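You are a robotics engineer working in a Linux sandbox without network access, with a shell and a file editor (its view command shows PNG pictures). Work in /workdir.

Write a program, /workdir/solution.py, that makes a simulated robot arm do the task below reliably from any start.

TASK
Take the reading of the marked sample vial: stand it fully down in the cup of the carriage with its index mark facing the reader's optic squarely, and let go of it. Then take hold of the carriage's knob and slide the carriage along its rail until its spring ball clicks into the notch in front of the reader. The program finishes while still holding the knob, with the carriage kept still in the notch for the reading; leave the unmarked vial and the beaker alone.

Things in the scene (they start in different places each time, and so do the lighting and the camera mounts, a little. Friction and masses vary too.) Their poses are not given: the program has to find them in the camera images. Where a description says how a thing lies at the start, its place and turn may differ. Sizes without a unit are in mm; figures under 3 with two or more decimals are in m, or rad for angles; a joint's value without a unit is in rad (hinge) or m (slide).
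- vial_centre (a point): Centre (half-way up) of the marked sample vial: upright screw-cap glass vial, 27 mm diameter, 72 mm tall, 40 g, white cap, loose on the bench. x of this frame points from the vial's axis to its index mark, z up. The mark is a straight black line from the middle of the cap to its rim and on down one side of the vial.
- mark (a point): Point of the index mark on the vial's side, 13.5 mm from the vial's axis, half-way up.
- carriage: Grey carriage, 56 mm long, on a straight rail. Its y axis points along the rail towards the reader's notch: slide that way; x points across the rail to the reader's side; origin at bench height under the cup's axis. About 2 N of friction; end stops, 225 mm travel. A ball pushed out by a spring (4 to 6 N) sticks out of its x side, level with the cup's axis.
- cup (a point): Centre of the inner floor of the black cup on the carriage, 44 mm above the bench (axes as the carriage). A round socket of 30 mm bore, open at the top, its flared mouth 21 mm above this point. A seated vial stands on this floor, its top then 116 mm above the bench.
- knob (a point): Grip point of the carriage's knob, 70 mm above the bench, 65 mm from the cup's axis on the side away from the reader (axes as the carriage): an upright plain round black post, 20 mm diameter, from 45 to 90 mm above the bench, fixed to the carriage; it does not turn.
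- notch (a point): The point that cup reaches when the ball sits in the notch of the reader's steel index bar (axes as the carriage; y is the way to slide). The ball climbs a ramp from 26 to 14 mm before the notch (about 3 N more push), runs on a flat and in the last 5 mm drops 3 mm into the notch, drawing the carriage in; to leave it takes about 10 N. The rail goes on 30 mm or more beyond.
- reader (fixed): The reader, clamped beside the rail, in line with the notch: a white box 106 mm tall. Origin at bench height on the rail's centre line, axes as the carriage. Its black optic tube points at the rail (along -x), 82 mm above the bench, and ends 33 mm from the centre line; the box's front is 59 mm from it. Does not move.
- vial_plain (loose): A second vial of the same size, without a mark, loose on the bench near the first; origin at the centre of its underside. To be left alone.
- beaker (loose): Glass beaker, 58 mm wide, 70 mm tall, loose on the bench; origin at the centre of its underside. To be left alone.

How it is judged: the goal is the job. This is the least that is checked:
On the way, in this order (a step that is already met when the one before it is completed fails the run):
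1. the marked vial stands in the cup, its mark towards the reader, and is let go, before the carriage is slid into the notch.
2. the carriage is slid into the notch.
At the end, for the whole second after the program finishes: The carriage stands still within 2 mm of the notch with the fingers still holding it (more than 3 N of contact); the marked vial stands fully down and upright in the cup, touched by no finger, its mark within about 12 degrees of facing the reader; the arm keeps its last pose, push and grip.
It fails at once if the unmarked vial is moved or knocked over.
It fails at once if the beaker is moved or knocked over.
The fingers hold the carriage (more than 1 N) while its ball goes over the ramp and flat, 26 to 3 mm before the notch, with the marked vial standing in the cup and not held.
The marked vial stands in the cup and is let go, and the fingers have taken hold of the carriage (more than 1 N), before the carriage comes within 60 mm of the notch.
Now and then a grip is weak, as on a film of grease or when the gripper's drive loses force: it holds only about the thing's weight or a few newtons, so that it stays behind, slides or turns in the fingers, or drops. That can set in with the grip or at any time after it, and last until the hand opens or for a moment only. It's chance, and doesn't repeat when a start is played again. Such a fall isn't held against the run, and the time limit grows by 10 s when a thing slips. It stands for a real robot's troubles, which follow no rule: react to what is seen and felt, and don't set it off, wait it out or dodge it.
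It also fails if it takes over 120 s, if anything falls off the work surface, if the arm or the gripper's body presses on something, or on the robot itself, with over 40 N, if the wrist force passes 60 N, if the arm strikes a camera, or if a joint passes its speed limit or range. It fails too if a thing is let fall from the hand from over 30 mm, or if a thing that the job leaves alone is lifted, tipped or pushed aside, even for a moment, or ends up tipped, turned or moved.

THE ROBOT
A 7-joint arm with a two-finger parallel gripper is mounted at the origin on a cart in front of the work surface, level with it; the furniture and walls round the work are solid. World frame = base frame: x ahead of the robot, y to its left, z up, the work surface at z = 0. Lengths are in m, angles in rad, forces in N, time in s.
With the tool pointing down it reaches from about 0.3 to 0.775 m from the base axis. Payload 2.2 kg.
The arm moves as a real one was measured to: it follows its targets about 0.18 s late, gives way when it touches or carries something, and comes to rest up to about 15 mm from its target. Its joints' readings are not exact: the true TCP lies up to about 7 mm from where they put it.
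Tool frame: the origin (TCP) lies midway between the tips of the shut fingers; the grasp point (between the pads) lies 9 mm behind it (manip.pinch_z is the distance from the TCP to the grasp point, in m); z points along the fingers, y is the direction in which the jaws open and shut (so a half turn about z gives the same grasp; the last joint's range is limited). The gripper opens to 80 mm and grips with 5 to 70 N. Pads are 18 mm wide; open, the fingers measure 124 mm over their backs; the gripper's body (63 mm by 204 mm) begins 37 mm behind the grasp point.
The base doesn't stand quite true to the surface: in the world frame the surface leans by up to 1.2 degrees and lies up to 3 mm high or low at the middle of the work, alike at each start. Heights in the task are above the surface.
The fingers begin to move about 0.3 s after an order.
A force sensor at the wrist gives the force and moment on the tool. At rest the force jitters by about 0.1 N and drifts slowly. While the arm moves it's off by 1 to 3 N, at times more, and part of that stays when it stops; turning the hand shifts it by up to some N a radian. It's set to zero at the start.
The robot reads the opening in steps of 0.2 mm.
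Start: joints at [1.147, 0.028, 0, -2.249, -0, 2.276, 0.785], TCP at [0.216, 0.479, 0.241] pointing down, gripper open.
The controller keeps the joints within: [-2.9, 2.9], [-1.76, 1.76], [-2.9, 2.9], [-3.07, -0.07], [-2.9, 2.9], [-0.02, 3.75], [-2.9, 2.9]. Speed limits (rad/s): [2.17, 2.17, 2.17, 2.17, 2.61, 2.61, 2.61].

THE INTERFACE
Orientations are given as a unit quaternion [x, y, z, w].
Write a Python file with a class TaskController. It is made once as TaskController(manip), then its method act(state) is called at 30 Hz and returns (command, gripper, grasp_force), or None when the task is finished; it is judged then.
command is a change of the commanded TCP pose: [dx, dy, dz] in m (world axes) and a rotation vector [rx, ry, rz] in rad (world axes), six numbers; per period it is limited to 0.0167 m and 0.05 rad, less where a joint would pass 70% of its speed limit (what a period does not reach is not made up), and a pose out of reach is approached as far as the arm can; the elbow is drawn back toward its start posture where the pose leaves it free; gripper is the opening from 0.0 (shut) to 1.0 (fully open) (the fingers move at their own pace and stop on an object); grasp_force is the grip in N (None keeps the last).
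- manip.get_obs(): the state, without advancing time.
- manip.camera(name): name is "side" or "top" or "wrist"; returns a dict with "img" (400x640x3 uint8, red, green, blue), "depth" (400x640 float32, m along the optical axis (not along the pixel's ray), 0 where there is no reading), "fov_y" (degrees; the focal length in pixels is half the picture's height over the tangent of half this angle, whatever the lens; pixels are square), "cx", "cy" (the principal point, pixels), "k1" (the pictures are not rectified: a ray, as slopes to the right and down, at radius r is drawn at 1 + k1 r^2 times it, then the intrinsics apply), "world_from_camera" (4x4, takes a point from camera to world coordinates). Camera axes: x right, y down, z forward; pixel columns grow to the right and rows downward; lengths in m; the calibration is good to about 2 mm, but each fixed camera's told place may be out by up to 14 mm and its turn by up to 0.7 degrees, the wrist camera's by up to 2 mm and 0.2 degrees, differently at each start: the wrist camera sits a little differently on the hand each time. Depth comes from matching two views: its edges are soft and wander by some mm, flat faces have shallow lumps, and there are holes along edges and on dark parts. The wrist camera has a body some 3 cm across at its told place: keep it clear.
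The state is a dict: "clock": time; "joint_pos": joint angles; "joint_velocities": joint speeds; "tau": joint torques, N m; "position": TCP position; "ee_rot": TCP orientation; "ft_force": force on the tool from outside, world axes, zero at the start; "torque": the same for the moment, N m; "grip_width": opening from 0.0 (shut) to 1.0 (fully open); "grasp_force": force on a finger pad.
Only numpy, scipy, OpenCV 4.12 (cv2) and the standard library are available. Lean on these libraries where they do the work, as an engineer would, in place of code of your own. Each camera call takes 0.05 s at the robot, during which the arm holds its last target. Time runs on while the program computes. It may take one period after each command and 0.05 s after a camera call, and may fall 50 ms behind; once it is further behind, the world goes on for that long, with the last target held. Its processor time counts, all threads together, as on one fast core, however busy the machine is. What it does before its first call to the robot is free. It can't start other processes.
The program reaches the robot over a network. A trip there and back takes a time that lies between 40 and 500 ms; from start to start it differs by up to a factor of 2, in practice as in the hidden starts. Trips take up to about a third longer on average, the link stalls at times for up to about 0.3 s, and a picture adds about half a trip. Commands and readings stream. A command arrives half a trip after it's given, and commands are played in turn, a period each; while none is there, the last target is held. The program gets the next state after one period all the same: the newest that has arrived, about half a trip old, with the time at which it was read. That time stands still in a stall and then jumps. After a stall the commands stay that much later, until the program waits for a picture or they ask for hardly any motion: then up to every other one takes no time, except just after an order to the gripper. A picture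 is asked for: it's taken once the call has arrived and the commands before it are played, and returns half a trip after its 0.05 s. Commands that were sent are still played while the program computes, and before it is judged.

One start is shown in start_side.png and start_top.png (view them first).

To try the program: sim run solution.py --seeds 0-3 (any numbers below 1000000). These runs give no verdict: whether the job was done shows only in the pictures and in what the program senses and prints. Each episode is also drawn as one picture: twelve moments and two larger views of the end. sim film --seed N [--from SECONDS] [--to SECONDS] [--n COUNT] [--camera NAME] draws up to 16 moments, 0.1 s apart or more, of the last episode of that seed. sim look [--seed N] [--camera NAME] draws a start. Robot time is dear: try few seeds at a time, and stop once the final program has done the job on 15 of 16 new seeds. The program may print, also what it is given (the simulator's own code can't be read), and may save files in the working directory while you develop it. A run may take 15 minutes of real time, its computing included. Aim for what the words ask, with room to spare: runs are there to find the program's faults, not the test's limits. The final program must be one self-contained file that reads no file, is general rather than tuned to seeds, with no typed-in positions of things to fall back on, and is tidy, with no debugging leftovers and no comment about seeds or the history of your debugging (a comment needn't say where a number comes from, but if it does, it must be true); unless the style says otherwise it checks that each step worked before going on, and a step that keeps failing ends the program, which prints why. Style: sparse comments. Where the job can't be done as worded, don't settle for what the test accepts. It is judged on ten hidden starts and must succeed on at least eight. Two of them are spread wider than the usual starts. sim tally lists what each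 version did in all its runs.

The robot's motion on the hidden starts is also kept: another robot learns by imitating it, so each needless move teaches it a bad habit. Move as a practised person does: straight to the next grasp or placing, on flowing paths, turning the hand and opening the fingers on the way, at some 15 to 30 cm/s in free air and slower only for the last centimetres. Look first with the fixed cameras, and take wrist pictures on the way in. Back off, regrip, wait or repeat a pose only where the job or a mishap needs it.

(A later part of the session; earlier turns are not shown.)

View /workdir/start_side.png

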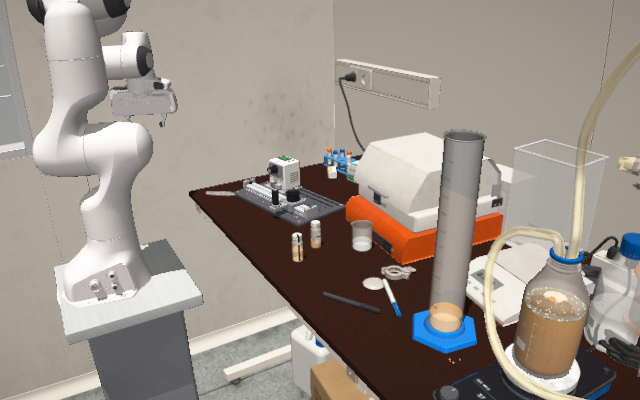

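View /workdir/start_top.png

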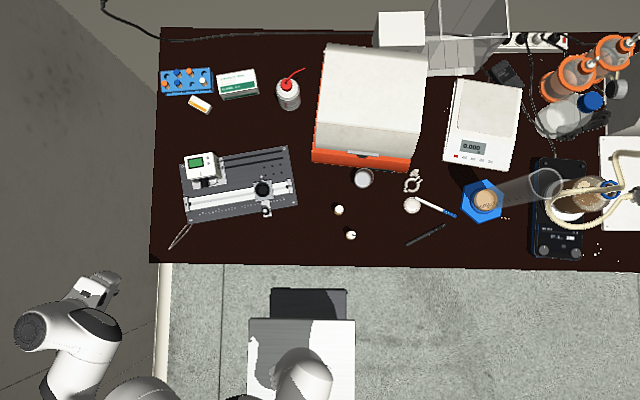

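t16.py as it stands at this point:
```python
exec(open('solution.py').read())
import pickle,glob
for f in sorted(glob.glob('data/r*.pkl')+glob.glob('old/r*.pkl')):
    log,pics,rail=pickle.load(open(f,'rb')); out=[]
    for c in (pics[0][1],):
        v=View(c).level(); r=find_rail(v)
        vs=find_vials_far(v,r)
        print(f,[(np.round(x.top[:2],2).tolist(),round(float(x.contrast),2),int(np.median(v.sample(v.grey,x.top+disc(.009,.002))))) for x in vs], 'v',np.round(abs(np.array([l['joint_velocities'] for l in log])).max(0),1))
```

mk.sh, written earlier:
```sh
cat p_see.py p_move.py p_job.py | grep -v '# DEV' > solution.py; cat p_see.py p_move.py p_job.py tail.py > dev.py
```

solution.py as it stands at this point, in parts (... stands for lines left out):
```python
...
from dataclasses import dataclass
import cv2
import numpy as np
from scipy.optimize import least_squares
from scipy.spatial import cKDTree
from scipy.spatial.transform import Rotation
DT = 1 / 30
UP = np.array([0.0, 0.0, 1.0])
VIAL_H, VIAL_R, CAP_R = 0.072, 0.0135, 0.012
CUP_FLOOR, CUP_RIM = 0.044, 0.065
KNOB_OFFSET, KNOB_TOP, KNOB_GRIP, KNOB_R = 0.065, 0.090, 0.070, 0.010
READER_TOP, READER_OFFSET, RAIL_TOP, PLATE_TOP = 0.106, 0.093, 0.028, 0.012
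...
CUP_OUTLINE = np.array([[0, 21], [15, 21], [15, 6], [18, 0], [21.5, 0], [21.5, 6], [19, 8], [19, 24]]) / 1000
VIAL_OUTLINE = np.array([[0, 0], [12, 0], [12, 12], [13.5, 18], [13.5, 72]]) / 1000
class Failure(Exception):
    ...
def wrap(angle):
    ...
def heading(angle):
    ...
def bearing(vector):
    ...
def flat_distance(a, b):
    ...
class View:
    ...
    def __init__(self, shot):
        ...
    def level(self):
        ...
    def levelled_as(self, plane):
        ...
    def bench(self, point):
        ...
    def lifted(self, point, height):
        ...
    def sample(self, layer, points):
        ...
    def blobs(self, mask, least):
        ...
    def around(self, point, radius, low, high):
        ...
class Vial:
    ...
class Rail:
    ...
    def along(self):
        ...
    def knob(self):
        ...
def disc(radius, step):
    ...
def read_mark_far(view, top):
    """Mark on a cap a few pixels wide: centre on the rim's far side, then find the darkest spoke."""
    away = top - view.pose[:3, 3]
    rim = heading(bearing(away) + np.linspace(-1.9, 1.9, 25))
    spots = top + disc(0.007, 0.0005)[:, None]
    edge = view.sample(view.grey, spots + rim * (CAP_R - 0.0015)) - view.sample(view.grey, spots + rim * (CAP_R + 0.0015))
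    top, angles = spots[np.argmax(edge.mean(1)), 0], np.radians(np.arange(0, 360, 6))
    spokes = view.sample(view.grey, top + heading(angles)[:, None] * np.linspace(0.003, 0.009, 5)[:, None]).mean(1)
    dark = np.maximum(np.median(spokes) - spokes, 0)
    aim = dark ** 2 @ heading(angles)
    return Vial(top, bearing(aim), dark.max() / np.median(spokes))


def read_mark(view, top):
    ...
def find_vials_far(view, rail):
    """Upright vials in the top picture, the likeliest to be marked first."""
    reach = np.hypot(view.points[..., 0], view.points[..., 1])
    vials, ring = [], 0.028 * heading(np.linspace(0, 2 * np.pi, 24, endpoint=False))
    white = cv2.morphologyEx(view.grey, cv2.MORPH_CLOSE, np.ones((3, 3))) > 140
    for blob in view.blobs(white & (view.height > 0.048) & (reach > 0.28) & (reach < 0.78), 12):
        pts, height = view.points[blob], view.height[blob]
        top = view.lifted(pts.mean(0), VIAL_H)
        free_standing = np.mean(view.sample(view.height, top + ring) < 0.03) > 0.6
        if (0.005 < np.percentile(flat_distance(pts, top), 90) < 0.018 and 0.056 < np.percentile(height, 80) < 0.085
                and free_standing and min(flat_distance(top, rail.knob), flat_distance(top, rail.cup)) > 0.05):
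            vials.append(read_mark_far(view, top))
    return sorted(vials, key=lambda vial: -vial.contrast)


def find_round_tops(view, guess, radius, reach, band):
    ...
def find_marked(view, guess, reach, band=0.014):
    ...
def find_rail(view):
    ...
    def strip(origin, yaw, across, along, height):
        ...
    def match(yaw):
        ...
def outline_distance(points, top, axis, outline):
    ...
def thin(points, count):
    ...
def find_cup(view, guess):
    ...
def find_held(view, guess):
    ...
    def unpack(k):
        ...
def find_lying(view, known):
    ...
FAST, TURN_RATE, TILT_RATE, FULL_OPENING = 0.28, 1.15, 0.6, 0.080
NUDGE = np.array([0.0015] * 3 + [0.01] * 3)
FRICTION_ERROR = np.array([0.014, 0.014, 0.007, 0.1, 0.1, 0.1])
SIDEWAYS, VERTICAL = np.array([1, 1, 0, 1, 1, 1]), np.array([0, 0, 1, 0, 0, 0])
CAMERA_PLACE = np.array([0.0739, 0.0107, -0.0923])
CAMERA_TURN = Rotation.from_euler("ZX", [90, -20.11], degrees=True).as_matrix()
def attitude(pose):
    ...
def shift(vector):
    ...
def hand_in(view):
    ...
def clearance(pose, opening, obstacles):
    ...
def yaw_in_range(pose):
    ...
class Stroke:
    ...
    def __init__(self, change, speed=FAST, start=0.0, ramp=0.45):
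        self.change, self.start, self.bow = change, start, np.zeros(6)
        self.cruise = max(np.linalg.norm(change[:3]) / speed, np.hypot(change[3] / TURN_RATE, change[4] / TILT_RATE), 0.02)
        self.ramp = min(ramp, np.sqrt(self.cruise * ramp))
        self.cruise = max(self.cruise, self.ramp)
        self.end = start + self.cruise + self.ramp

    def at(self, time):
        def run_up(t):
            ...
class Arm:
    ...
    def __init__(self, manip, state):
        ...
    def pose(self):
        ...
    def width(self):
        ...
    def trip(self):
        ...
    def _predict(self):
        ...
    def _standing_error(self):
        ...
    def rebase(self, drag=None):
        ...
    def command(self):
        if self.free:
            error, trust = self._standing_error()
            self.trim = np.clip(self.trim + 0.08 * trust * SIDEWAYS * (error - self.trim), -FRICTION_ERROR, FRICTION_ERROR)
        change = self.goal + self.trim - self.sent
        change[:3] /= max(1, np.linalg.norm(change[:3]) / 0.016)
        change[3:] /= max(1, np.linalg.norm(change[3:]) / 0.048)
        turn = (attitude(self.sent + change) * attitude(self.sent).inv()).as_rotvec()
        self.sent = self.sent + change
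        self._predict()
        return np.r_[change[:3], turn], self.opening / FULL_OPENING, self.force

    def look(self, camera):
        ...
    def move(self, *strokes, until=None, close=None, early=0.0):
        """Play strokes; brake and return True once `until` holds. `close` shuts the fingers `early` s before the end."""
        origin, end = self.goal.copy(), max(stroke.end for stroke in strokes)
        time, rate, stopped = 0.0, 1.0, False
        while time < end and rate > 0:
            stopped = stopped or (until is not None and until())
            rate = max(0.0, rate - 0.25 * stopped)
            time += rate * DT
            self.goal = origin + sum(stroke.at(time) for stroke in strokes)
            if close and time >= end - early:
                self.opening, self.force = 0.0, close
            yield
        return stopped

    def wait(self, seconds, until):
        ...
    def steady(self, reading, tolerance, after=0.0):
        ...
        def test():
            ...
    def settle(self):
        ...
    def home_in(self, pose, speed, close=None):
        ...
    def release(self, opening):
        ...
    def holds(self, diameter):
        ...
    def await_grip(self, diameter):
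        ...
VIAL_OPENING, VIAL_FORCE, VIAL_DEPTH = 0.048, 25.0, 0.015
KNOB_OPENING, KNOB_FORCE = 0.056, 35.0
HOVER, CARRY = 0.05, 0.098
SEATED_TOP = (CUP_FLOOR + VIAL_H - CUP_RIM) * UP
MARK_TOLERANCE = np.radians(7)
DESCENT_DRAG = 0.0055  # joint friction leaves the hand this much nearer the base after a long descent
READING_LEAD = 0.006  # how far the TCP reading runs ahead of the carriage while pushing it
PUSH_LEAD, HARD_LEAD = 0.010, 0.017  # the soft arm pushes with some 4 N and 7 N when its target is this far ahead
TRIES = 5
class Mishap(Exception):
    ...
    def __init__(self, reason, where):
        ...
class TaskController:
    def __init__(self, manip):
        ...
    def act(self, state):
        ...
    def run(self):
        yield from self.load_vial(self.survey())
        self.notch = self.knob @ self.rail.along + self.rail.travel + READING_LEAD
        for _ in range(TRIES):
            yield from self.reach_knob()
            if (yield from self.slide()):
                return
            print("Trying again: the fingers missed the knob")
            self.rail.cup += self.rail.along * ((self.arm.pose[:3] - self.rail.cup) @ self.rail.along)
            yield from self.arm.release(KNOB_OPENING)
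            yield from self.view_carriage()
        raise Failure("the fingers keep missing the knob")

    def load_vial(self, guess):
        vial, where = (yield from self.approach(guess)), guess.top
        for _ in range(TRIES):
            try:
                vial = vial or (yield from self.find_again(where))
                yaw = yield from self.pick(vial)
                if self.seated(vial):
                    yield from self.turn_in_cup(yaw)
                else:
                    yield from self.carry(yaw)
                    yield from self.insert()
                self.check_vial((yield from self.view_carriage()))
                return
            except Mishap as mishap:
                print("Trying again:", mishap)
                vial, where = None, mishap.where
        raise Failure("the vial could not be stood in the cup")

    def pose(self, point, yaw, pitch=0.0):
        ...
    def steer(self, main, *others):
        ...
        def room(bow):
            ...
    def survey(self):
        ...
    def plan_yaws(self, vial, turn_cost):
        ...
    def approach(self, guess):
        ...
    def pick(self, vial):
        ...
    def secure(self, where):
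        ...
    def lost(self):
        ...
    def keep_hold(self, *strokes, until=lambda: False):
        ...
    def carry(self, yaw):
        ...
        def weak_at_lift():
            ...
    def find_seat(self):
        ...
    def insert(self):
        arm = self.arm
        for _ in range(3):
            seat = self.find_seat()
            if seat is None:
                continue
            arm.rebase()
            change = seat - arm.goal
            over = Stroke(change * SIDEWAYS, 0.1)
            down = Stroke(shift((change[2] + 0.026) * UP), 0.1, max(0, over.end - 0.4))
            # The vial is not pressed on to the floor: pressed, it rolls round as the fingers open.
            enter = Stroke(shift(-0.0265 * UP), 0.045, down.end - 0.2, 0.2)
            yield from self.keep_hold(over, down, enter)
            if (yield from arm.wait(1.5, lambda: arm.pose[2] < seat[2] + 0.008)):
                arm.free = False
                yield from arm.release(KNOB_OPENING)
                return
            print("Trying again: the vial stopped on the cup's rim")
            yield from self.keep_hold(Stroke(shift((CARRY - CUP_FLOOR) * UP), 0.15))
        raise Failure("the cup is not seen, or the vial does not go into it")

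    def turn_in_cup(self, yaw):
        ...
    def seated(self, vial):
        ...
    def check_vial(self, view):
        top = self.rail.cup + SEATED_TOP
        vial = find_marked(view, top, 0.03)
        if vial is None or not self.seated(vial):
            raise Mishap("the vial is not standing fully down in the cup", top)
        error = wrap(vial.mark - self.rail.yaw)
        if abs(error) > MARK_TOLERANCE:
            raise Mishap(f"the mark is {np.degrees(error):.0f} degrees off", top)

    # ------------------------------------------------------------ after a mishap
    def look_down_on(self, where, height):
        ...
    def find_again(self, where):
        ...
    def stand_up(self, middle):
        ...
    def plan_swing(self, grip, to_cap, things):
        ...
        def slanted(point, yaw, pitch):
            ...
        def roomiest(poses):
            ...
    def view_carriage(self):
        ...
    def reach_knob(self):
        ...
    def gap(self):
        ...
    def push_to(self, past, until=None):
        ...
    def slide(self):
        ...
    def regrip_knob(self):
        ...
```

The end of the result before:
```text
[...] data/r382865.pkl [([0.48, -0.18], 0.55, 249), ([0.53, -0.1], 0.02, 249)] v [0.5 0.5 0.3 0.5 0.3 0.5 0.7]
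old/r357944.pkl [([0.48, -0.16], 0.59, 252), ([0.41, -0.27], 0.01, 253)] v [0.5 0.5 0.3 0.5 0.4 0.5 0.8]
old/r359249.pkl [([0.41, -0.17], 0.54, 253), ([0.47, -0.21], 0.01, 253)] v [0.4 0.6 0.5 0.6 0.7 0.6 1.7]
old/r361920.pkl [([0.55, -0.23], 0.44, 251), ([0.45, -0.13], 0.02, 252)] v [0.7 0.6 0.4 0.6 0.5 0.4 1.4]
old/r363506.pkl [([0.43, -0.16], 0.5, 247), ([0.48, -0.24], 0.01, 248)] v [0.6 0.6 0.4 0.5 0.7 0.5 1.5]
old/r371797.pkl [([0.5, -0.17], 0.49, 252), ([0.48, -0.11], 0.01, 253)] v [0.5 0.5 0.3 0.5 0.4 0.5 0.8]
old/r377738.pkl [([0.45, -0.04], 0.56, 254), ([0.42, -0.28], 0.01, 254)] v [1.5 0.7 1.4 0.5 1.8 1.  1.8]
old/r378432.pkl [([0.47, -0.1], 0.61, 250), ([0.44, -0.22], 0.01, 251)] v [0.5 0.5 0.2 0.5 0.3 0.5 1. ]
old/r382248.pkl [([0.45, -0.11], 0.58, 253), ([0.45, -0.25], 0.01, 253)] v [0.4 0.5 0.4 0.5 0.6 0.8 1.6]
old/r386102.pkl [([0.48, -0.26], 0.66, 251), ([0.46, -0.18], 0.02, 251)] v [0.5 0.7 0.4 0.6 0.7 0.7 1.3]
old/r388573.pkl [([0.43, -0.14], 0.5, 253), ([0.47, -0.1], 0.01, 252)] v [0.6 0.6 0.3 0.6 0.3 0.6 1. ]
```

```bash
cd /workdir; python - <<'E'
s=open('p_see.py').read()
s=s.replace("np.ones((3, 3))) > 140","np.ones((3, 3))) > 110")
open('p_see.py','w').write(s)
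s=open('p_job.py').read()
s=''.join(l for l in s.splitlines(True) if '# DEV' not in l)
s=s.replace('''                yaw = yield from self.pick(vial)
                if self.seated(vial):
                    yield from self.turn_in_cup(yaw)
                else:
                    yield from self.carry(yaw)
                    yield from self.insert()
                self.check_vial((yield from self.view_carriage()))
                return
''','''                if not self.seated(vial):
                    yield from self.carry((yield from self.pick(vial)))
                    yield from self.insert()
                elif abs(wrap(vial.mark - self.rail.yaw)) > MARK_TOLERANCE:
                    yield from self.turn_in_cup((yield from self.pick(vial)))
                return self.check_vial((yield from self.view_carriage()))
''')
s=s.replace("        yield from self.load_vial(self.survey())","        mark = yield from self.load_vial(self.survey())")
s=s.replace('''            if (yield from self.slide()):
                return
''','''            if (yield from self.slide()):
                print(f"Done: mark {np.degrees(mark):.1f} degrees off, carriage {self.gap() * 1000:.1f} mm from where "
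                      f"the notch was seen, grip {self.arm.state['grasp_force']:.0f} N")
                return
''')
s=s.replace('''degrees off", top)
''','''degrees off", top)
        return error
''')
s=s.replace('''            if (yield from arm.wait(1.5, lambda: arm.pose[2] < seat[2] + 0.008)):
''','''            if (yield from arm.wait(1.5, lambda: arm.pose[2] < seat[2] + 0.008 or self.lost())) and not self.lost():
''')
s=s.replace('''            print("Trying again: the vial stopped on the cup's rim")
            yield from self.keep_hold(Stroke(shift((CARRY - CUP_FLOOR) * UP), 0.15))
''','''            yield from self.keep_hold(Stroke(shift((CARRY - CUP_FLOOR) * UP), 0.15))
            print("Trying again: the vial stopped on the cup's rim")
''')
open('p_job.py','w').write(s)
E
sh mk.sh; python t16.py | awk '{print NF}' | sort | uniq -c; awk 'length>120{print FILENAME":"NR": "length}' solution.py; sed -n '/the job$/,$p' solution.py
```

```text
     18 17
      2 18
solution.py:144: 122
solution.py:390: 123
solution.py:458: 123
solution.py:477: 121
solution.py:845: 121
solution.py:863: 126
solution.py:914: 121
# ---------------------------------------------------------------- the job

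VIAL_OPENING, VIAL_FORCE, VIAL_DEPTH = 0.048, 25.0, 0.015
KNOB_OPENING, KNOB_FORCE = 0.056, 35.0
HOVER, CARRY = 0.05, 0.098
SEATED_TOP = (CUP_FLOOR + VIAL_H - CUP_RIM) * UP
MARK_TOLERANCE = np.radians(7)
DESCENT_DRAG = 0.0055  # joint friction leaves the hand this much nearer the base after a long descent
READING_LEAD = 0.006  # how far the TCP reading runs ahead of the carriage while pushing it
PUSH_LEAD, HARD_LEAD = 0.010, 0.017  # the soft arm pushes with some 4 N and 7 N when its target is this far ahead
TRIES = 5


class Mishap(Exception):
    """A step did not work; the vial is probably near `where`."""

    def __init__(self, reason, where):
        super().__init__(reason)
        self.where = where


class TaskController:
    def __init__(self, manip):
        self.manip, self.arm, self.job = manip, None, None
        self.sink = VIAL_DEPTH + manip.pinch_z
        self.rail = self.obstacles = self.home = self.knob = self.notch = None
        self.plane = np.zeros(3)

    def act(self, state):
        if self.arm is None:
            self.arm, self.job = Arm(self.manip, state), self.run()
        self.arm.state = state
        try:
            next(self.job)
        except StopIteration:
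            return None
        except Failure as failure:
            print("Stopped:", failure)
            return None
        return self.arm.command()

    def run(self):
        mark = yield from self.load_vial(self.survey())
        self.notch = self.knob @ self.rail.along + self.rail.travel + READING_LEAD
        for _ in range(TRIES):
            yield from self.reach_knob()
            if (yield from self.slide()):
                print(f"Done: mark {np.degrees(mark):.1f} degrees off, carriage {self.gap() * 1000:.1f} mm from where "
                      f"the notch was seen, grip {self.arm.state['grasp_force']:.0f} N")
                return
            print("Trying again: the fingers missed the knob")
            self.rail.cup += self.rail.along * ((self.arm.pose[:3] - self.rail.cup) @ self.rail.along)
            yield from self.arm.release(KNOB_OPENING)
            yield from self.view_carriage()
        raise Failure("the fingers keep missing the knob")

    def load_vial(self, guess):
        vial, where = (yield from self.approach(guess)), guess.top
        for _ in range(TRIES):
            try:
                vial = vial or (yield from self.find_again(where))
                if not self.seated(vial):
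                    yield from self.carry((yield from self.pick(vial)))
                    yield from self.insert()
                elif abs(wrap(vial.mark - self.rail.yaw)) > MARK_TOLERANCE:
                    yield from self.turn_in_cup((yield from self.pick(vial)))
                return self.check_vial((yield from self.view_carriage()))
            except Mishap as mishap:
                print("Trying again:", mishap)
                vial, where = None, mishap.where
        raise Failure("the vial could not be stood in the cup")

    def pose(self, point, yaw, pitch=0.0):
        """A tool pose square to the bench, apart from the given pitch."""
        slope = np.clip(self.plane, -0.02, 0.02)
        return np.r_[point, yaw, pitch - slope @ heading(yaw), slope @ heading(yaw + np.pi / 2)]

    def steer(self, main, *others):
        """The strokes, with the main one bowed towards the base if the hand would pass close to something tall."""
        origin, strokes = self.arm.goal, (main, *others)
        tall = self.obstacles[self.obstacles[:, 2] > 0.12]
        middle = origin + main.change / 2
        inward = shift(0.3 * UP - heading(bearing(middle)))

        def room(bow):
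            main.bow = bow * inward
            poses = [origin + sum(stroke.at(time) for stroke in strokes)
                     for time in main.start + (main.end - main.start) * np.linspace(0.1, 0.9, 17)]
            return min(clearance(pose, 0, tall[flat_distance(tall, pose) < 0.135]) for pose in poses)

        if room(0.0) < 0.02:
            main.bow = inward * max((0.0, 0.02, 0.04, 0.07), key=lambda bow: min(room(bow), 0.02) - 0.03 * bow)
        return strokes

    # ------------------------------------------------------------ the vial

    def survey(self):
        view = self.arm.look("top").level()
        self.rail = find_rail(view)
        vials = find_vials_far(view, self.rail)
        if not vials:
            raise Failure("no vial is in the top picture")
        # Glass reads too low from afar, so whatever stands on the bench counts as at least vial high.
        keep = (view.height > 0.018) & (view.points[..., 0] > 0.3)
        keep &= np.minimum(flat_distance(view.points, vials[0].top), flat_distance(view.points, self.rail.cup)) < 0.35
        cells = np.round(np.c_[view.points[keep][:, :2], np.maximum(view.height[keep], VIAL_H)] / 0.005)
        self.obstacles = np.unique(cells, axis=0) * 0.005
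        vials[0].top[2], self.rail.cup[2] = VIAL_H, CUP_RIM
        return vials[0]

    def plan_yaws(self, vial, turn_cost):
        """Hand yaws at the grasp and at the cup: clear of neighbours, and ending near the knob's yaw."""
        gap = flat_distance(self.obstacles, vial.top)
        near = self.obstacles[(gap > 0.026) & (gap < 0.13)]
        tall = self.obstacles[(self.obstacles[:, 2] > 0.12) & (flat_distance(self.obstacles, self.rail.cup) < 0.13)]
        now, options = self.arm.goal[3], []
        for yaw in now + np.radians(np.arange(-300, 301, 6)):
            end = self.rail.yaw + wrap(yaw - vial.mark)
            for end in (end, end - np.sign(end - self.rail.yaw) * 2 * np.pi):
                options.append((turn_cost * abs(yaw - now) + 0.4 * abs(end - yaw) + abs(end - self.rail.yaw), yaw, end))
        best = (np.inf, None, None)
        for cost, yaw, end in sorted(options):
            if cost > best[0]:
                break
            grasp = self.pose(vial.top - self.sink * UP, yaw)
            place = self.pose(self.rail.cup + SEATED_TOP - self.sink * UP, end)
            if yaw_in_range(grasp) and yaw_in_range(place):
                room = min(clearance(grasp, VIAL_OPENING, near), clearance(place, KNOB_OPENING, tall) - 0.004)
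                best = min(best, (cost + 500 * max(0, 0.016 - room), yaw, end))
        return best[1:]

    def approach(self, guess):
        arm = self.arm
        yaw, _ = self.plan_yaws(guess, 0.1)
        arm.opening = VIAL_OPENING
        change = self.pose(guess.top + HOVER * UP, yaw) - arm.goal
        last_joint_turn = abs(change[3] - bearing(guess.top) + bearing(arm.goal))
        speed = min(FAST, 1.3 * np.linalg.norm(change[:3]) / (last_joint_turn + 0.01))
        yield from arm.move(*self.steer(Stroke(change, speed, ramp=0.6)))
        view = arm.look("wrist").level()
        self.plane = view.plane
        for top in find_round_tops(view, guess.top, CAP_R, 0.05, 0.014)[:1]:
            self.obstacles += top - guess.top
            self.rail.cup += top - guess.top
        vial = find_marked(view, guess.top, 0.15)
        self.home = (vial or guess).top
        if vial:
            self.obstacles = self.obstacles[flat_distance(self.obstacles, vial.top) > 0.026]
        return vial

    def pick(self, vial):
        arm = self.arm
        arm.rebase(DESCENT_DRAG)
        yaw, place_yaw = self.plan_yaws(vial, 2.0)
        change = self.pose(vial.top - self.sink * UP, yaw) - arm.goal
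        over = Stroke(change * SIDEWAYS, 0.2)
        down = Stroke(change * VERTICAL, 0.15, max(0, over.end - 0.35))
        strokes = self.steer(over, down) if over.cruise > 0.4 else (over, down)
        yield from arm.move(*strokes, close=VIAL_FORCE, early=0.2)
        yield from self.secure(vial.top)
        return place_yaw

    def secure(self, where):
        """Check the grip on the vial; a weak one is renewed on the spot."""
        arm = self.arm
        for _ in range(3):
            if (yield from arm.await_grip(2 * VIAL_R)):
                return
            if abs(arm.width - 2 * VIAL_R) > 0.005:
                break
            print("Gripping again: the grip on the vial is weak")
            yield from arm.release(2 * VIAL_R + 0.012)
            arm.opening = 0.0
        raise Mishap("no firm grip on the vial", where)

    def lost(self):
        return self.arm.width < 0.018

    def keep_hold(self, *strokes, until=lambda: False):
        """Move with the vial in the hand."""
        stopped = self.lost() or (yield from self.arm.move(*strokes, until=lambda: self.lost() or until()))
        if self.lost():
            raise Mishap("the vial slipped out of the fingers", self.arm.pose[:3])
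        return stopped

    def carry(self, yaw):
        """Lift the vial and bring it above the cup. If the grip weakens as it lifts, put it back and grip again."""
        arm, start = self.arm, self.arm.goal.copy()
        above = self.pose(self.rail.cup + (CARRY + VIAL_H - CUP_RIM - self.sink) * UP, yaw)
        # Friction changes sides as the hand starts upwards; without this the lift would veer outwards.
        straighten = shift(-DESCENT_DRAG * heading(bearing(start)))

        def weak_at_lift():
            return not arm.holds(2 * VIAL_R) and flat_distance(arm.goal, start + straighten) < 0.01

        for _ in range(3):
            lift = Stroke((above - start) * VERTICAL, 0.22)
            across = Stroke((above - start) * SIDEWAYS - straighten, 0.25, 0.35, 0.55)
            strokes = self.steer(across, lift, Stroke(straighten, 0.03, ramp=0.2))
            if not (yield from self.keep_hold(*strokes, until=weak_at_lift)):
                return
            if arm.goal[2] - start[2] > self.sink - 0.002:
                yield from arm.settle()
            back = Stroke((start - arm.goal) * SIDEWAYS, 0.1, ramp=0.2)
            yield from self.keep_hold(back, Stroke((start - arm.goal) * VERTICAL, 0.08, ramp=0.2))
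            yield from arm.settle()
            yield from self.secure(start[:3])
        raise Mishap("the grip keeps going weak", start[:3])

    def find_seat(self):
        """The hand pose that stands the vial in the cup, from one picture of both; None if the cup is not seen."""
        arm = self.arm
        view = arm.look("wrist")
        if self.lost():
            raise Mishap("the vial slipped out of the fingers", self.rail.cup)
        cup = find_cup(view, self.rail.cup)
        if cup is None:
            return None
        self.rail.cup = cup
        tcp, axes = hand_in(view)
        nominal = Vial(tcp - self.sink * axes[:, 2], 0.0, 0.0), -axes[:, 2]
        vial, axis = find_held(view, nominal[0].top) or nominal
        yaw = arm.goal[3]
        if vial.contrast > 0.5:
            yaw += wrap(bearing(axes[:, 0]) - yaw + self.rail.yaw - vial.mark)
        seat = self.pose(cup - (CUP_RIM - CUP_FLOOR) * UP, yaw, -np.arcsin(axis @ axes[:, 0]))
        seat[:3] -= attitude(seat).apply((vial.top - VIAL_H * axis - tcp) @ axes)
        return seat

    def insert(self):
        arm = self.arm
        for _ in range(3):
            seat = self.find_seat()
            if seat is None:
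                continue
            arm.rebase()
            change = seat - arm.goal
            over = Stroke(change * SIDEWAYS, 0.1)
            down = Stroke(shift((change[2] + 0.026) * UP), 0.1, max(0, over.end - 0.4))
            # The vial is not pressed on to the floor: pressed, it rolls round as the fingers open.
            enter = Stroke(shift(-0.0265 * UP), 0.045, down.end - 0.2, 0.2)
            yield from self.keep_hold(over, down, enter)
            if (yield from arm.wait(1.5, lambda: arm.pose[2] < seat[2] + 0.008 or self.lost())) and not self.lost():
                arm.free = False
                yield from arm.release(KNOB_OPENING)
                return
            yield from self.keep_hold(Stroke(shift((CARRY - CUP_FLOOR) * UP), 0.15))
            print("Trying again: the vial stopped on the cup's rim")
        raise Failure("the cup is not seen, or the vial does not go into it")

    def turn_in_cup(self, yaw):
        arm = self.arm
        yield from self.keep_hold(Stroke(self.pose(arm.goal[:3], yaw) - arm.goal))
        yield from arm.settle()
        yield from arm.release(KNOB_OPENING)

    def seated(self, vial):
        error = vial.top - self.rail.cup - SEATED_TOP
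        return np.hypot(*error[:2]) < 0.012 and abs(error[2]) < 0.004

    def check_vial(self, view):
        top = self.rail.cup + SEATED_TOP
        vial = find_marked(view, top, 0.03)
        if vial is None or not self.seated(vial):
            raise Mishap("the vial is not standing fully down in the cup", top)
        error = wrap(vial.mark - self.rail.yaw)
        if abs(error) > MARK_TOLERANCE:
            raise Mishap(f"the mark is {np.degrees(error):.0f} degrees off", top)
        return error

    # ------------------------------------------------------------ after a mishap

    def look_down_on(self, where, height):
        arm = self.arm
        if arm.opening == 0 and not self.lost():
            yield from arm.release(VIAL_OPENING)
        arm.opening, arm.free = VIAL_OPENING, True
        change = self.pose(np.r_[where[:2], height], arm.goal[3]) - arm.goal
        rise = Stroke(change * VERTICAL, 0.2)
        yield from arm.move(*self.steer(Stroke(change * SIDEWAYS, start=0.4 if arm.goal[2] < 0.13 else 0.0), rise))
        return arm.look("wrist").levelled_as(self.plane)

    def find_again(self, where):
        """Find the marked vial, looking from higher up each time; stand it up if it has fallen over."""
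        middle = (self.home + self.rail.cup) / 2
        for spot, height in ((where, 0.165), (where, 0.25), (middle, 0.32)):
            view = yield from self.look_down_on(spot, height)
            vial = (find_marked(view, self.rail.cup + SEATED_TOP + 0.005 * UP, 0.04)
                    or find_marked(view, view.lifted(spot, VIAL_H + 0.005), 0.3))
            if vial:
                return vial
            lying = find_lying(view, self.obstacles)
            if lying:
                yield from self.stand_up(lying[0])
                raise Mishap("the vial had fallen over and has been stood up", self.home)
        raise Failure("the marked vial cannot be found")

    def stand_up(self, middle):
        """Grip the lying vial with the hand aslant, swing it upright and set it down where it first stood."""
        arm = self.arm
        for _ in range(TRIES):
            view = yield from self.look_down_on(middle, 0.165)
            lying = find_lying(view, self.obstacles)
            if lying is None:
                raise Mishap("the fallen vial has rolled away", middle)
            moved, (middle, to_cap) = flat_distance(lying[0], middle), lying
            if moved < 0.005:
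                break
        else:
            raise Failure("the fallen vial keeps rolling")
        off_fingers = cv2.dilate(view.height, np.ones((15, 15))) < 0.14
        seen = thin(view.points[(view.height > 0.008) & off_fingers], 3000)
        seen = seen[outline_distance(seen, middle + VIAL_H / 2 * heading(to_cap), heading(to_cap), VIAL_OUTLINE) > 0.014]
        in_sight = view.sample(off_fingers.astype(np.float32), self.obstacles) > 0.5
        things = np.r_[seen, self.obstacles[~in_sight | (self.obstacles[:, 2] > 0.12)]]
        grasp, stand = self.plan_swing(middle + 0.014 * heading(to_cap) + 0.002 * UP, to_cap, things)

        arm.rebase()
        before = grasp + shift(attitude(grasp).apply([0, 0, -0.07]))
        over = Stroke((before - arm.goal) * SIDEWAYS)
        yield from arm.move(over, Stroke((before - arm.goal) * VERTICAL, 0.15, max(0, over.end - 0.3)))
        yield from arm.home_in(grasp, 0.08)
        yield from arm.home_in(grasp, 0.05, close=VIAL_FORCE)
        yield from self.secure(middle)

        lift = Stroke(shift((0.13 - arm.goal[2]) * UP), 0.15)
        yield from self.keep_hold(lift, Stroke((stand - arm.goal) * SIDEWAYS, 0.2, lift.end - 0.3))
        yield from arm.home_in(stand + shift(0.008 * UP), 0.1)
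        yield from arm.settle()
        touch = arm.state["ft_force"][2] + 2
        yield from self.keep_hold(Stroke(shift(-0.022 * UP), 0.008, ramp=0.2), until=lambda: arm.state["ft_force"][2] > touch)
        yield from arm.move(Stroke(shift(0.003 * UP), 0.05))
        arm.free = False
        yield from arm.release(VIAL_OPENING)
        yield from arm.move(Stroke(shift(attitude(stand).apply([0, 0, -0.06])), 0.12))

    def plan_swing(self, grip, to_cap, things):
        """The roomiest poses for gripping a lying vial and, a quarter turn later, for standing it."""
        def slanted(point, yaw, pitch):
            pose = self.pose(point, yaw, pitch)
            return pose + shift(attitude(pose).apply([0, 0, self.manip.pinch_z]))

        def roomiest(poses):
            near = things[flat_distance(things, poses[0]) < 0.22] if poses else things
            scored = [(min(clearance(pose, VIAL_OPENING, near), 0.025) - 0.002 * abs(pose[3] - self.arm.goal[3]), i)
                      for i, pose in enumerate(poses) if yaw_in_range(pose)]
            if not scored or clearance(poses[max(scored)[1]], VIAL_OPENING, near) < 0.003:
                raise Failure("there is no room to stand the fallen vial up")
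            return poses[max(scored)[1]]

        grasp = roomiest([slanted(grip, to_cap + half_turns * np.pi, np.radians(slant))
                          for half_turns in range(-2, 3) for slant in ((-45, -30) if half_turns % 2 else (30,))])
        pitch = grasp[4] - self.pose(grip, grasp[3])[4]
        spot = self.home - (VIAL_H / 2 - 0.016) * UP
        pitch -= np.sign(pitch) * np.pi / 2
        # The wrist cannot lean far towards the base.
        return grasp, roomiest([slanted(spot, yaw, pitch) for yaw in np.radians(np.arange(-120, 211, 15))
                                if -np.sin(pitch) * np.cos(yaw - bearing(spot)) < 0.25])

    # ------------------------------------------------------------ the carriage

    def view_carriage(self):
        """Take the open fingers past the vial, or over it if they must turn far, and look at the knob and the cup."""
        arm, rail = self.arm, self.rail
        arm.free = True
        change = self.pose(rail.knob + 0.016 * UP + 0.008 * heading(rail.yaw), rail.yaw) - arm.goal
        if abs(change[3]) < 0.5:
            turn = Stroke(change * [0, 0, 1, 1, 1, 1], 0.1)
            strokes = turn, Stroke(change * [1, 1, 0, 0, 0, 0], 0.15, max(0, abs(change[3]) - 0.2) / TURN_RATE)
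        else:
            rise = Stroke(change * VERTICAL + shift(0.026 * UP), 0.15)
            strokes = self.steer(Stroke(change * SIDEWAYS, 0.15, rise.end - 0.25), rise)
        yield from arm.move(*strokes)
        view = arm.look("wrist")
        self.knob = (find_round_tops(view, rail.knob, 0.009, 0.03, 0.01) or [rail.knob])[0]
        return view

    def reach_knob(self):
        arm = self.arm
        arm.rebase(drag=0.0)
        change = self.pose(self.knob - (KNOB_TOP - KNOB_GRIP + self.manip.pinch_z) * UP, self.rail.yaw) - arm.goal
        yield from arm.move(Stroke(change * SIDEWAYS, 0.1), Stroke(change * VERTICAL, 0.12), close=KNOB_FORCE, early=0.3)

    def gap(self):
        """How far the carriage is from the notch; the knob lags when it forces weak fingers apart."""
        lag = max(0, self.arm.width / 2 - KNOB_R)
        return self.notch - self.arm.pose[:3] @ self.rail.along + lag

    def push_to(self, past, until=None):
        """Move the target along the rail to `past` beyond the notch, slowly over the last stretch."""
        arm, along = self.arm, self.rail.along
        way = self.notch + past - arm.sent[:3] @ along
        slow = np.clip(way, -0.035, 0.035)
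        fast = Stroke(shift(along * (way - slow)), 0.16)
        creep = Stroke(shift(along * slow), 0.04, max(0, fast.end - 0.45), 0.3)
        yield from arm.move(fast, creep, until=until)
        yield from arm.settle()

    def slide(self):
        """Slide the carriage into the notch. False if the knob is not between the fingers."""
        arm, lead, last_gap = self.arm, PUSH_LEAD, np.inf
        yield from arm.await_grip(2 * KNOB_R)
        for _ in range(2 * TRIES):
            if arm.width < KNOB_R:
                return False
            if not arm.holds(2 * KNOB_R):
                yield from self.regrip_knob()
                continue
            yield from self.push_to(lead, until=lambda: not arm.holds(2 * KNOB_R))
            gap = self.gap()
            if not arm.holds(2 * KNOB_R):
                continue
            # Off the expected place it counts only if a harder push does not move it.
            if abs(gap) < 0.004 or (abs(gap) < 0.009 and abs(gap - last_gap) < 0.001):
                return True
            print(f"Pushing again: the carriage stopped {gap * 1000:.0f} mm before the notch")
            lead, last_gap = HARD_LEAD - (gap if abs(gap) < 0.009 else 0), gap
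            if gap < -0.009:
                yield from self.push_to(-0.02)
                lead, last_gap = PUSH_LEAD / 2, np.inf
        raise Failure("the carriage does not stay in the notch")

    def regrip_knob(self):
        print("Gripping again: the grip on the knob is weak")
        arm = self.arm
        if 0.004 < self.gap() < 0.03:
            yield from self.push_to(-0.045)
        centre = Stroke(shift(self.rail.along * ((arm.pose - arm.sent)[:3] @ self.rail.along)), 0.05)
        arm.opening = min(FULL_OPENING, arm.width + 0.014)
        yield from arm.move(centre)
        yield from arm.wait(2.0, lambda: arm.width > arm.opening - 0.003)
        arm.opening = 0.0
        yield from arm.await_grip(2 * KNOB_R)
```

```bash
cd /workdir; python - <<'E'
s=open('p_job.py').read()
s=s.replace('''        seen = seen[outline_distance(seen, middle + VIAL_H / 2 * heading(to_cap), heading(to_cap), VIAL_OUTLINE) > 0.014]''','''        axis = heading(to_cap)
        seen = seen[outline_distance(seen, middle + VIAL_H / 2 * axis, axis, VIAL_OUTLINE) > 0.014]''')
s=s.replace("middle + 0.014 * heading(to_cap)","middle + 0.014 * axis")
s=s.replace('''        yield from self.keep_hold(Stroke(shift(-0.022 * UP), 0.008, ramp=0.2), until=lambda: arm.state["ft_force"][2] > touch)''','''        feel = Stroke(shift(-0.022 * UP), 0.008, ramp=0.2)
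        yield from self.keep_hold(feel, until=lambda: arm.state["ft_force"][2] > touch)''')
s=s.replace('''        yield from arm.move(Stroke(change * SIDEWAYS, 0.1), Stroke(change * VERTICAL, 0.12), close=KNOB_FORCE, early=0.3)''','''        over, down = Stroke(change * SIDEWAYS, 0.1), Stroke(change * VERTICAL, 0.12)
        yield from arm.move(over, down, close=KNOB_FORCE, early=0.3)''')
s=s.replace("centre = Stroke(shift(self.rail.along * ((arm.pose - arm.sent)[:3] @ self.rail.along)), 0.05)","centre = Stroke(shift(self.rail.along * (self.notch - self.gap() - arm.sent[:3] @ self.rail.along)), 0.05)")
s=s.replace('''                options.append((turn_cost * abs(yaw - now) + 0.4 * abs(end - yaw) + abs(end - self.rail.yaw), yaw, end))''','''                cost = turn_cost * abs(yaw - now) + 0.4 * abs(end - yaw) + abs(end - self.rail.yaw)
                options.append((cost, yaw, end))''')
open('p_job.py','w').write(s)
s=open('p_see.py').read()
s=s.replace('''    edge = view.sample(view.grey, spots + rim * (CAP_R - 0.0015)) - view.sample(view.grey, spots + rim * (CAP_R + 0.0015))
    top, angles = spots[np.argmax(edge.mean(1)), 0]''','''    inside, outside = (view.sample(view.grey, spots + rim * (CAP_R + step)) for step in (-0.0015, 0.0015))
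    top, angles = spots[np.argmax((inside - outside).mean(1)), 0]''')
open('p_see.py','w').write(s)
s=open('p_move.py').read()
s=s.replace('''        self.cruise = max(np.linalg.norm(change[:3]) / speed, np.hypot(change[3] / TURN_RATE, change[4] / TILT_RATE), 0.02)''','''        turning = np.hypot(change[3] / TURN_RATE, change[4] / TILT_RATE)
        self.cruise = max(np.linalg.norm(change[:3]) / speed, turning, 0.02)''')
s=s.replace('''            self.trim = np.clip(self.trim + 0.08 * trust * SIDEWAYS * (error - self.trim), -FRICTION_ERROR, FRICTION_ERROR)''','''            self.trim += 0.08 * trust * SIDEWAYS * (error - self.trim)
            self.trim = np.clip(self.trim, -FRICTION_ERROR, FRICTION_ERROR)''')
s=s.replace("Play strokes; brake and return True once `until` holds. `close` shuts the fingers `early` s before the end.","Play strokes; brake and return True once `until` holds. Grip with `close` N, `early` s before the end.")
open('p_move.py','w').write(s)
E
sh mk.sh; awk 'length>120{print FILENAME":"NR": "length}' solution.py; wc -l solution.py; python t16.py | tail -2; sim run solution.py --seeds 100-107
```

```text
971 solution.py
old/r386102.pkl [([0.48, -0.26], 0.66, 251), ([0.46, -0.18], 0.02, 252)] v [0.5 0.7 0.4 0.6 0.7 0.7 1.3]
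old/r388573.pkl [([0.43, -0.14], 0.5, 252), ([0.47, -0.1], 0.01, 252)] v [0.6 0.6 0.3 0.6 0.3 0.6 1. ]
seed 100: ran (18.42 s, 0.11 s of it while the program computed)
  peaks (forces smoothed over 0.04 s; joint_speed as a share of its limit): {'wrist_N': 7.34, 'joint_speed': 0.68}
  printed:
    Done: mark -0.0 degrees off, carriage -0.4 mm from where the notch was seen, grip 35 N
seed 101: ran (18.9 s, 0.12 s of it while the program computed)
  peaks (forces smoothed over 0.04 s; joint_speed as a share of its limit): {'wrist_N': 6.26, 'joint_speed': 0.27}
  printed:
    Done: mark 0.1 degrees off, carriage -1.9 mm from where the notch was seen, grip 35 N
seed 102: ran (19.75 s, 0.06 s of it while the program computed)
  peaks (forces smoothed over 0.04 s; joint_speed as a share of its limit): {'wrist_N': 7.07, 'joint_speed': 0.64}
  printed:
    Done: mark 2.8 degrees off, carriage 0.0 mm from where the notch was seen, grip 35 N
seed 103: ran (19.9 s, 0.24 s of it while the program computed)
  peaks (forces smoothed over 0.04 s; joint_speed as a share of its limit): {'wrist_N': 6.81, 'joint_speed': 0.62}
  printed:
    Done: mark 0.5 degrees off, carriage -0.4 mm from where the notch was seen, grip 35 N
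seed 104: ran (18.84 s, 0.06 s of it while the program computed)
  peaks (forces smoothed over 0.04 s; joint_speed as a share of its limit): {'wrist_N': 7.21, 'joint_speed': 0.6}
  printed:
    Done: mark 2.8 degrees off, carriage -0.3 mm from where the notch was seen, grip 35 N
seed 105: ran (19.84 s, 0.18 s of it while the program computed)
  peaks (forces smoothed over 0.04 s; joint_speed as a share of its limit): {'wrist_N': 6.01, 'joint_speed': 0.27}
  printed:
    Done: mark -1.0 degrees off, carriage 1.4 mm from where the notch was seen, grip 35 N
seed 106: ran (19.58 s, 0.16 s of it while the program computed)
  peaks (forces smoothed over 0.04 s; joint_speed as a share of its limit): {'wrist_N': 6.02, 'joint_speed': 0.67}
  printed:
    Done: mark 0.1 degrees off, carriage -1.7 mm from where the notch was seen, grip 35 N
seed 107: ran (17.07 s, 0.12 s of it while the program computed)
  peaks (forces smoothed over 0.04 s; joint_speed as a share of its limit): {'wrist_N': 6.2, 'joint_speed': 0.27}
  printed:
    Done: mark -0.5 degrees off, carriage -2.8 mm from where the notch was seen, grip 35 N
seed 100 drawn, picture: /workdir/pics/film_39_100.png
seed 101 drawn, picture: /workdir/pics/film_39_101.png
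seed 102 drawn, picture: /workdir/pics/film_39_102.png
seed 103 drawn, picture: /workdir/pics/film_39_103.png
seed 104 drawn, picture: /workdir/pics/film_39_104.png
seed 105 drawn, picture: /workdir/pics/film_39_105.png
seed 106 drawn, picture: /workdir/pics/film_39_106.png
seed 107 drawn, picture: /workdir/pics/film_39_107.png
8 run
```

```bash
cd /workdir; sim run solution.py --seeds 108-115 | grep -v drawn; sim tally | tail -4; cat > sheet.py <<'E'
import cv2,glob,sys,numpy as np
t=[]
for s in range(int(sys.argv[1]),int(sys.argv[2])+1):
    im=cv2.imread(sorted(glob.glob(f'pics/film_*_{s}.png'))[-1]); a=cv2.resize(im[675:,:600],(200,150),interpolation=cv2.INTER_AREA); b=cv2.resize(im[790:960,720:1060],(400,200),interpolation=cv2.INTER_CUBIC)
    z=np.zeros((150,200,3),np.uint8); cv2.putText(z,str(s),(20,80),0,1,(0,255,255),2); t.append(np.vstack([np.hstack([a,z]),b]))
cv2.imwrite('a.png',np.vstack([np.hstack(t[i:i+4]) for i in range(0,len(t),4)]))
E
python sheet.py 100 115
```

View /workdir/a.png

```text
seed 108: ran (17.48 s, 0.09 s of it while the program computed)
  peaks (forces smoothed over 0.04 s; joint_speed as a share of its limit): {'wrist_N': 6.32, 'joint_speed': 0.53}
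  printed:
    Done: mark -0.8 degrees off, carriage 3.0 mm from where the notch was seen, grip 35 N
seed 109: ran (18.82 s, 0.31 s of it while the program computed)
  peaks (forces smoothed over 0.04 s; joint_speed as a share of its limit): {'wrist_N': 7.17, 'joint_speed': 0.31}
  printed:
    Done: mark -1.2 degrees off, carriage 0.7 mm from where the notch was seen, grip 35 N
seed 110: ran (18.92 s, 0.09 s of it while the program computed)
  peaks (forces smoothed over 0.04 s; joint_speed as a share of its limit): {'wrist_N': 7.29, 'joint_speed': 0.25}
  printed:
    Done: mark -0.8 degrees off, carriage 0.6 mm from where the notch was seen, grip 35 N
seed 111: ran (19.77 s, 0.17 s of it while the program computed)
  peaks (forces smoothed over 0.04 s; joint_speed as a share of its limit): {'wrist_N': 6.1, 'joint_speed': 0.31}
  printed:
    Done: mark -0.6 degrees off, carriage -2.9 mm from where the notch was seen, grip 35 N
seed 112: ran (21.61 s, 0.23 s of it while the program computed)
  peaks (forces smoothed over 0.04 s; joint_speed as a share of its limit): {'wrist_N': 7.16, 'joint_speed': 0.55}
  printed:
    Done: mark 0.5 degrees off, carriage -1.1 mm from where the notch was seen, grip 35 N
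seed 113: ran (19.52 s, 0.11 s of it while the program computed)
  peaks (forces smoothed over 0.04 s; joint_speed as a share of its limit): {'wrist_N': 6.97, 'joint_speed': 0.32}
  printed:
    Done: mark 0.2 degrees off, carriage 2.0 mm from where the notch was seen, grip 35 N
seed 114: ran (20.3 s, 0.17 s of it while the program computed)
  peaks (forces smoothed over 0.04 s; joint_speed as a share of its limit): {'wrist_N': 6.71, 'joint_speed': 0.32}
  printed:
    Done: mark -4.8 degrees off, carriage 1.5 mm from where the notch was seen, grip 35 N
seed 115: ran (25.4 s)
  peaks (forces smoothed over 0.04 s; joint_speed as a share of its limit): {'wrist_N': 6.76, 'joint_speed': 0.37}
  printed:
    Gripping again: the grip on the vial is weak
    Gripping again: the grip on the vial is weak
    Done: mark -0.0 degrees off, carriage -0.6 mm from where the notch was seen, grip 35 N
8 run
version 10, dev_t.py: 1 runs, on seeds 7; peak wrist force 6 N, highest fall 8 mm, largest shift of a thing to be left alone 0 mm
version 11, dev_t.py: 2 runs, on seeds 3-4; peak wrist force 4 N, highest fall 1 mm, largest shift of a thing to be left alone 0 mm
version 12, dev.py: 10 runs, on seeds 10-19; peak wrist force 7 N, highest fall 0 mm, largest shift of a thing to be left alone 0 mm
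version 13, solution.py as it stands: 16 runs, on seeds 100-115; peak wrist force 7 N, highest fall 0 mm, largest shift of a thing to be left alone 0 mm
```

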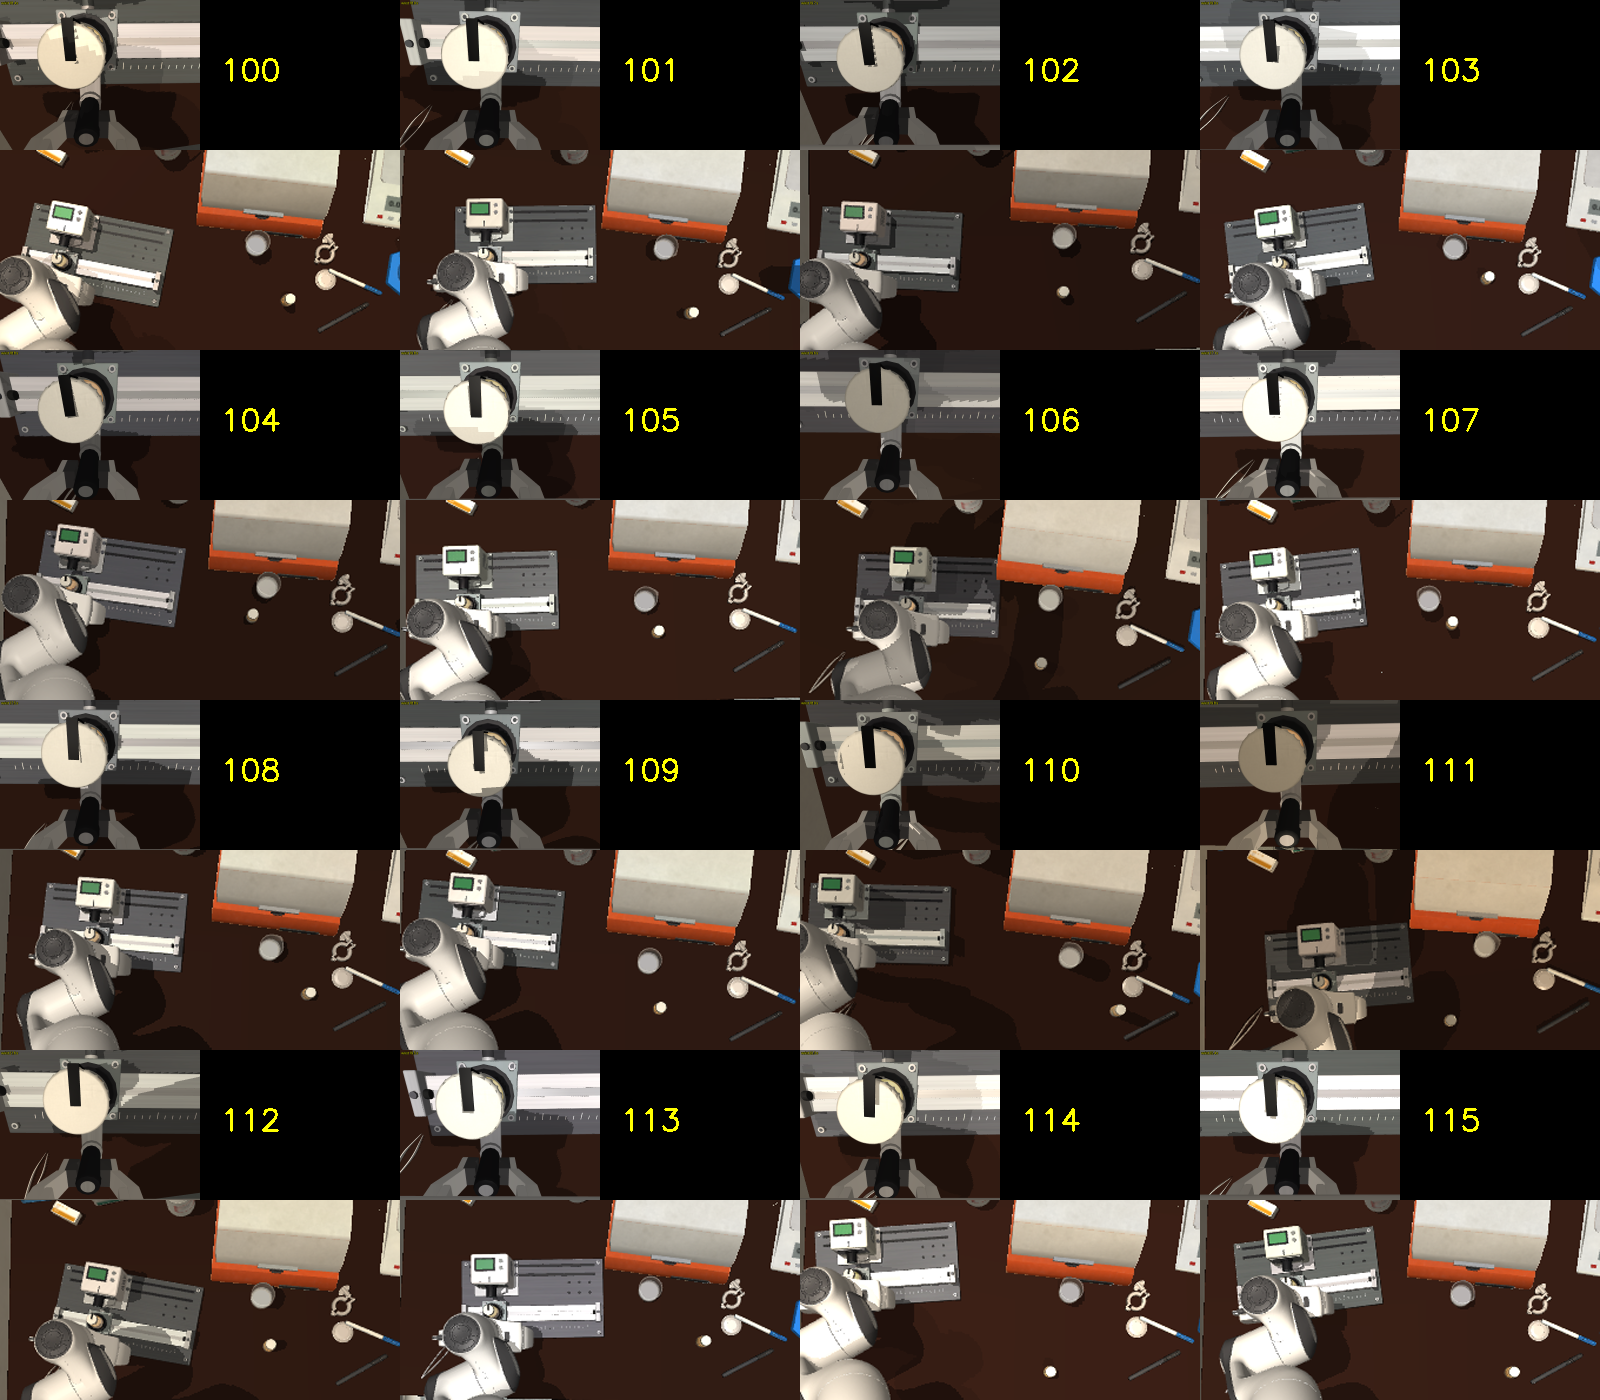

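```bash
cd /workdir; python - <<'E'
import cv2,glob,numpy as np
t=[]
for s in (108,113,102,107,111):
    im=cv2.imread(sorted(glob.glob(f'pics/film_*_{s}.png'))[-1])[675:,600:]; f=im.astype(int)
    g=((f[...,1]>1.2*f[...,2])&(f[...,1]>1.15*f[...,0])&(f[...,1]>50)); g[:135]=0; g[:,260:]=0; g[230:]=0
    y,x=np.median(np.argwhere(g),0).astype(int); c=cv2.resize(im[y-12:y+68,x-20:x+30],None,fx=6,fy=6,interpolation=cv2.INTER_CUBIC); c=(255*(c/255.)**.7).astype(np.uint8); cv2.putText(c,str(s),(5,470),0,1,(0,255,255),2); t.append(c)
cv2.imwrite('a.png',np.hstack(t))
E
sim tally | head -12; grep -n "DEV\|seed" solution.py; python -m pyflakes solution.py 2>/dev/null
```

View /workdir/a.png

```text
versions 1-1: 2 runs
version 2, probe.py: 1 runs, on seeds 0; peak wrist force 1 N, highest fall 0 mm, largest shift of a thing to be left alone 0 mm
version 3, dev.py: 1 runs, on seeds 0; peak wrist force 7 N, highest fall 0 mm, largest shift of a thing to be left alone 0 mm
version 4, dev.py: 4 runs, on seeds 1-4; peak wrist force 8 N, highest fall 0 mm, largest shift of a thing to be left alone 0 mm
version 5, dev.py: 6 runs, on seeds 1,5-9; peak wrist force 8 N, highest fall 0 mm, largest shift of a thing to be left alone 0 mm
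version 6, dev.py: 1 runs, on seeds 9; peak wrist force 10 N, highest fall 0 mm, largest shift of a thing to be left alone 0 mm
version 7, dev_f.py: 1 runs, on seeds 7; peak wrist force 11 N, highest fall 0 mm, largest shift of a thing to be left alone 0 mm
version 8, dev_t.py: 1 runs, on seeds 7; peak wrist force 7 N, highest fall 0 mm, largest shift of a thing to be left alone 0 mm
version 9, dev_t.py: 1 runs, on seeds 7; peak wrist force 42 N, highest fall 0 mm, largest shift of a thing to be left alone 0 mm
version 10, dev_t.py: 1 runs, on seeds 7; peak wrist force 6 N, highest fall 8 mm, largest shift of a thing to be left alone 0 mm
version 11, dev_t.py: 2 runs, on seeds 3-4; peak wrist force 4 N, highest fall 1 mm, largest shift of a thing to be left alone 0 mm
version 12, dev.py: 10 runs, on seeds 10-19; peak wrist force 7 N, highest fall 0 mm, largest shift of a thing to be left alone 0 mm
```

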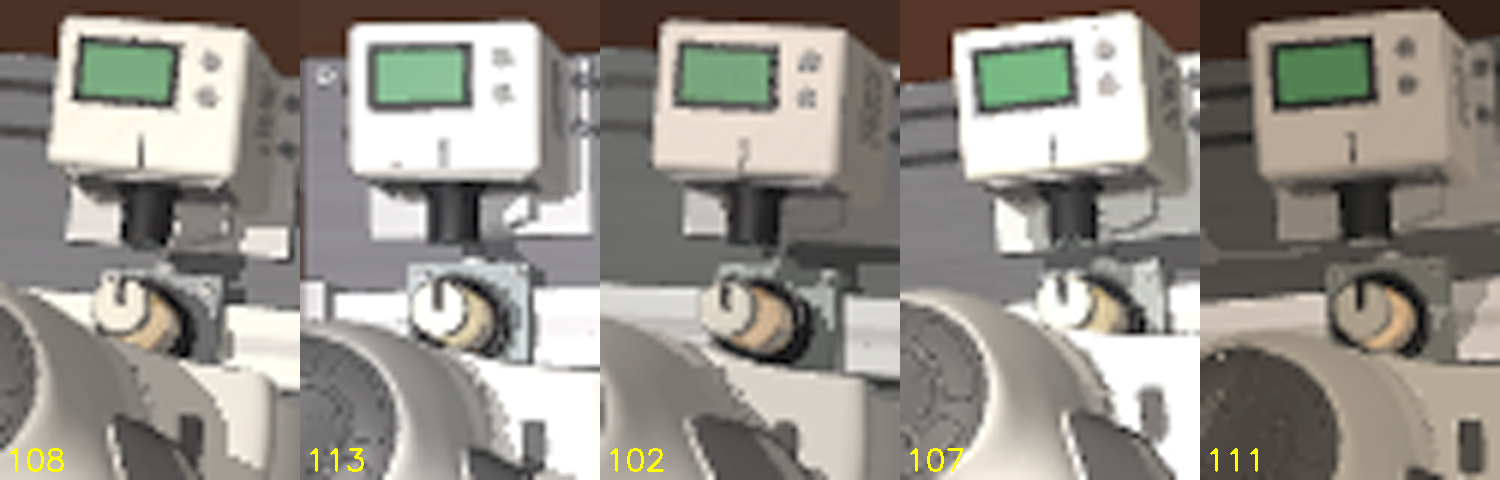

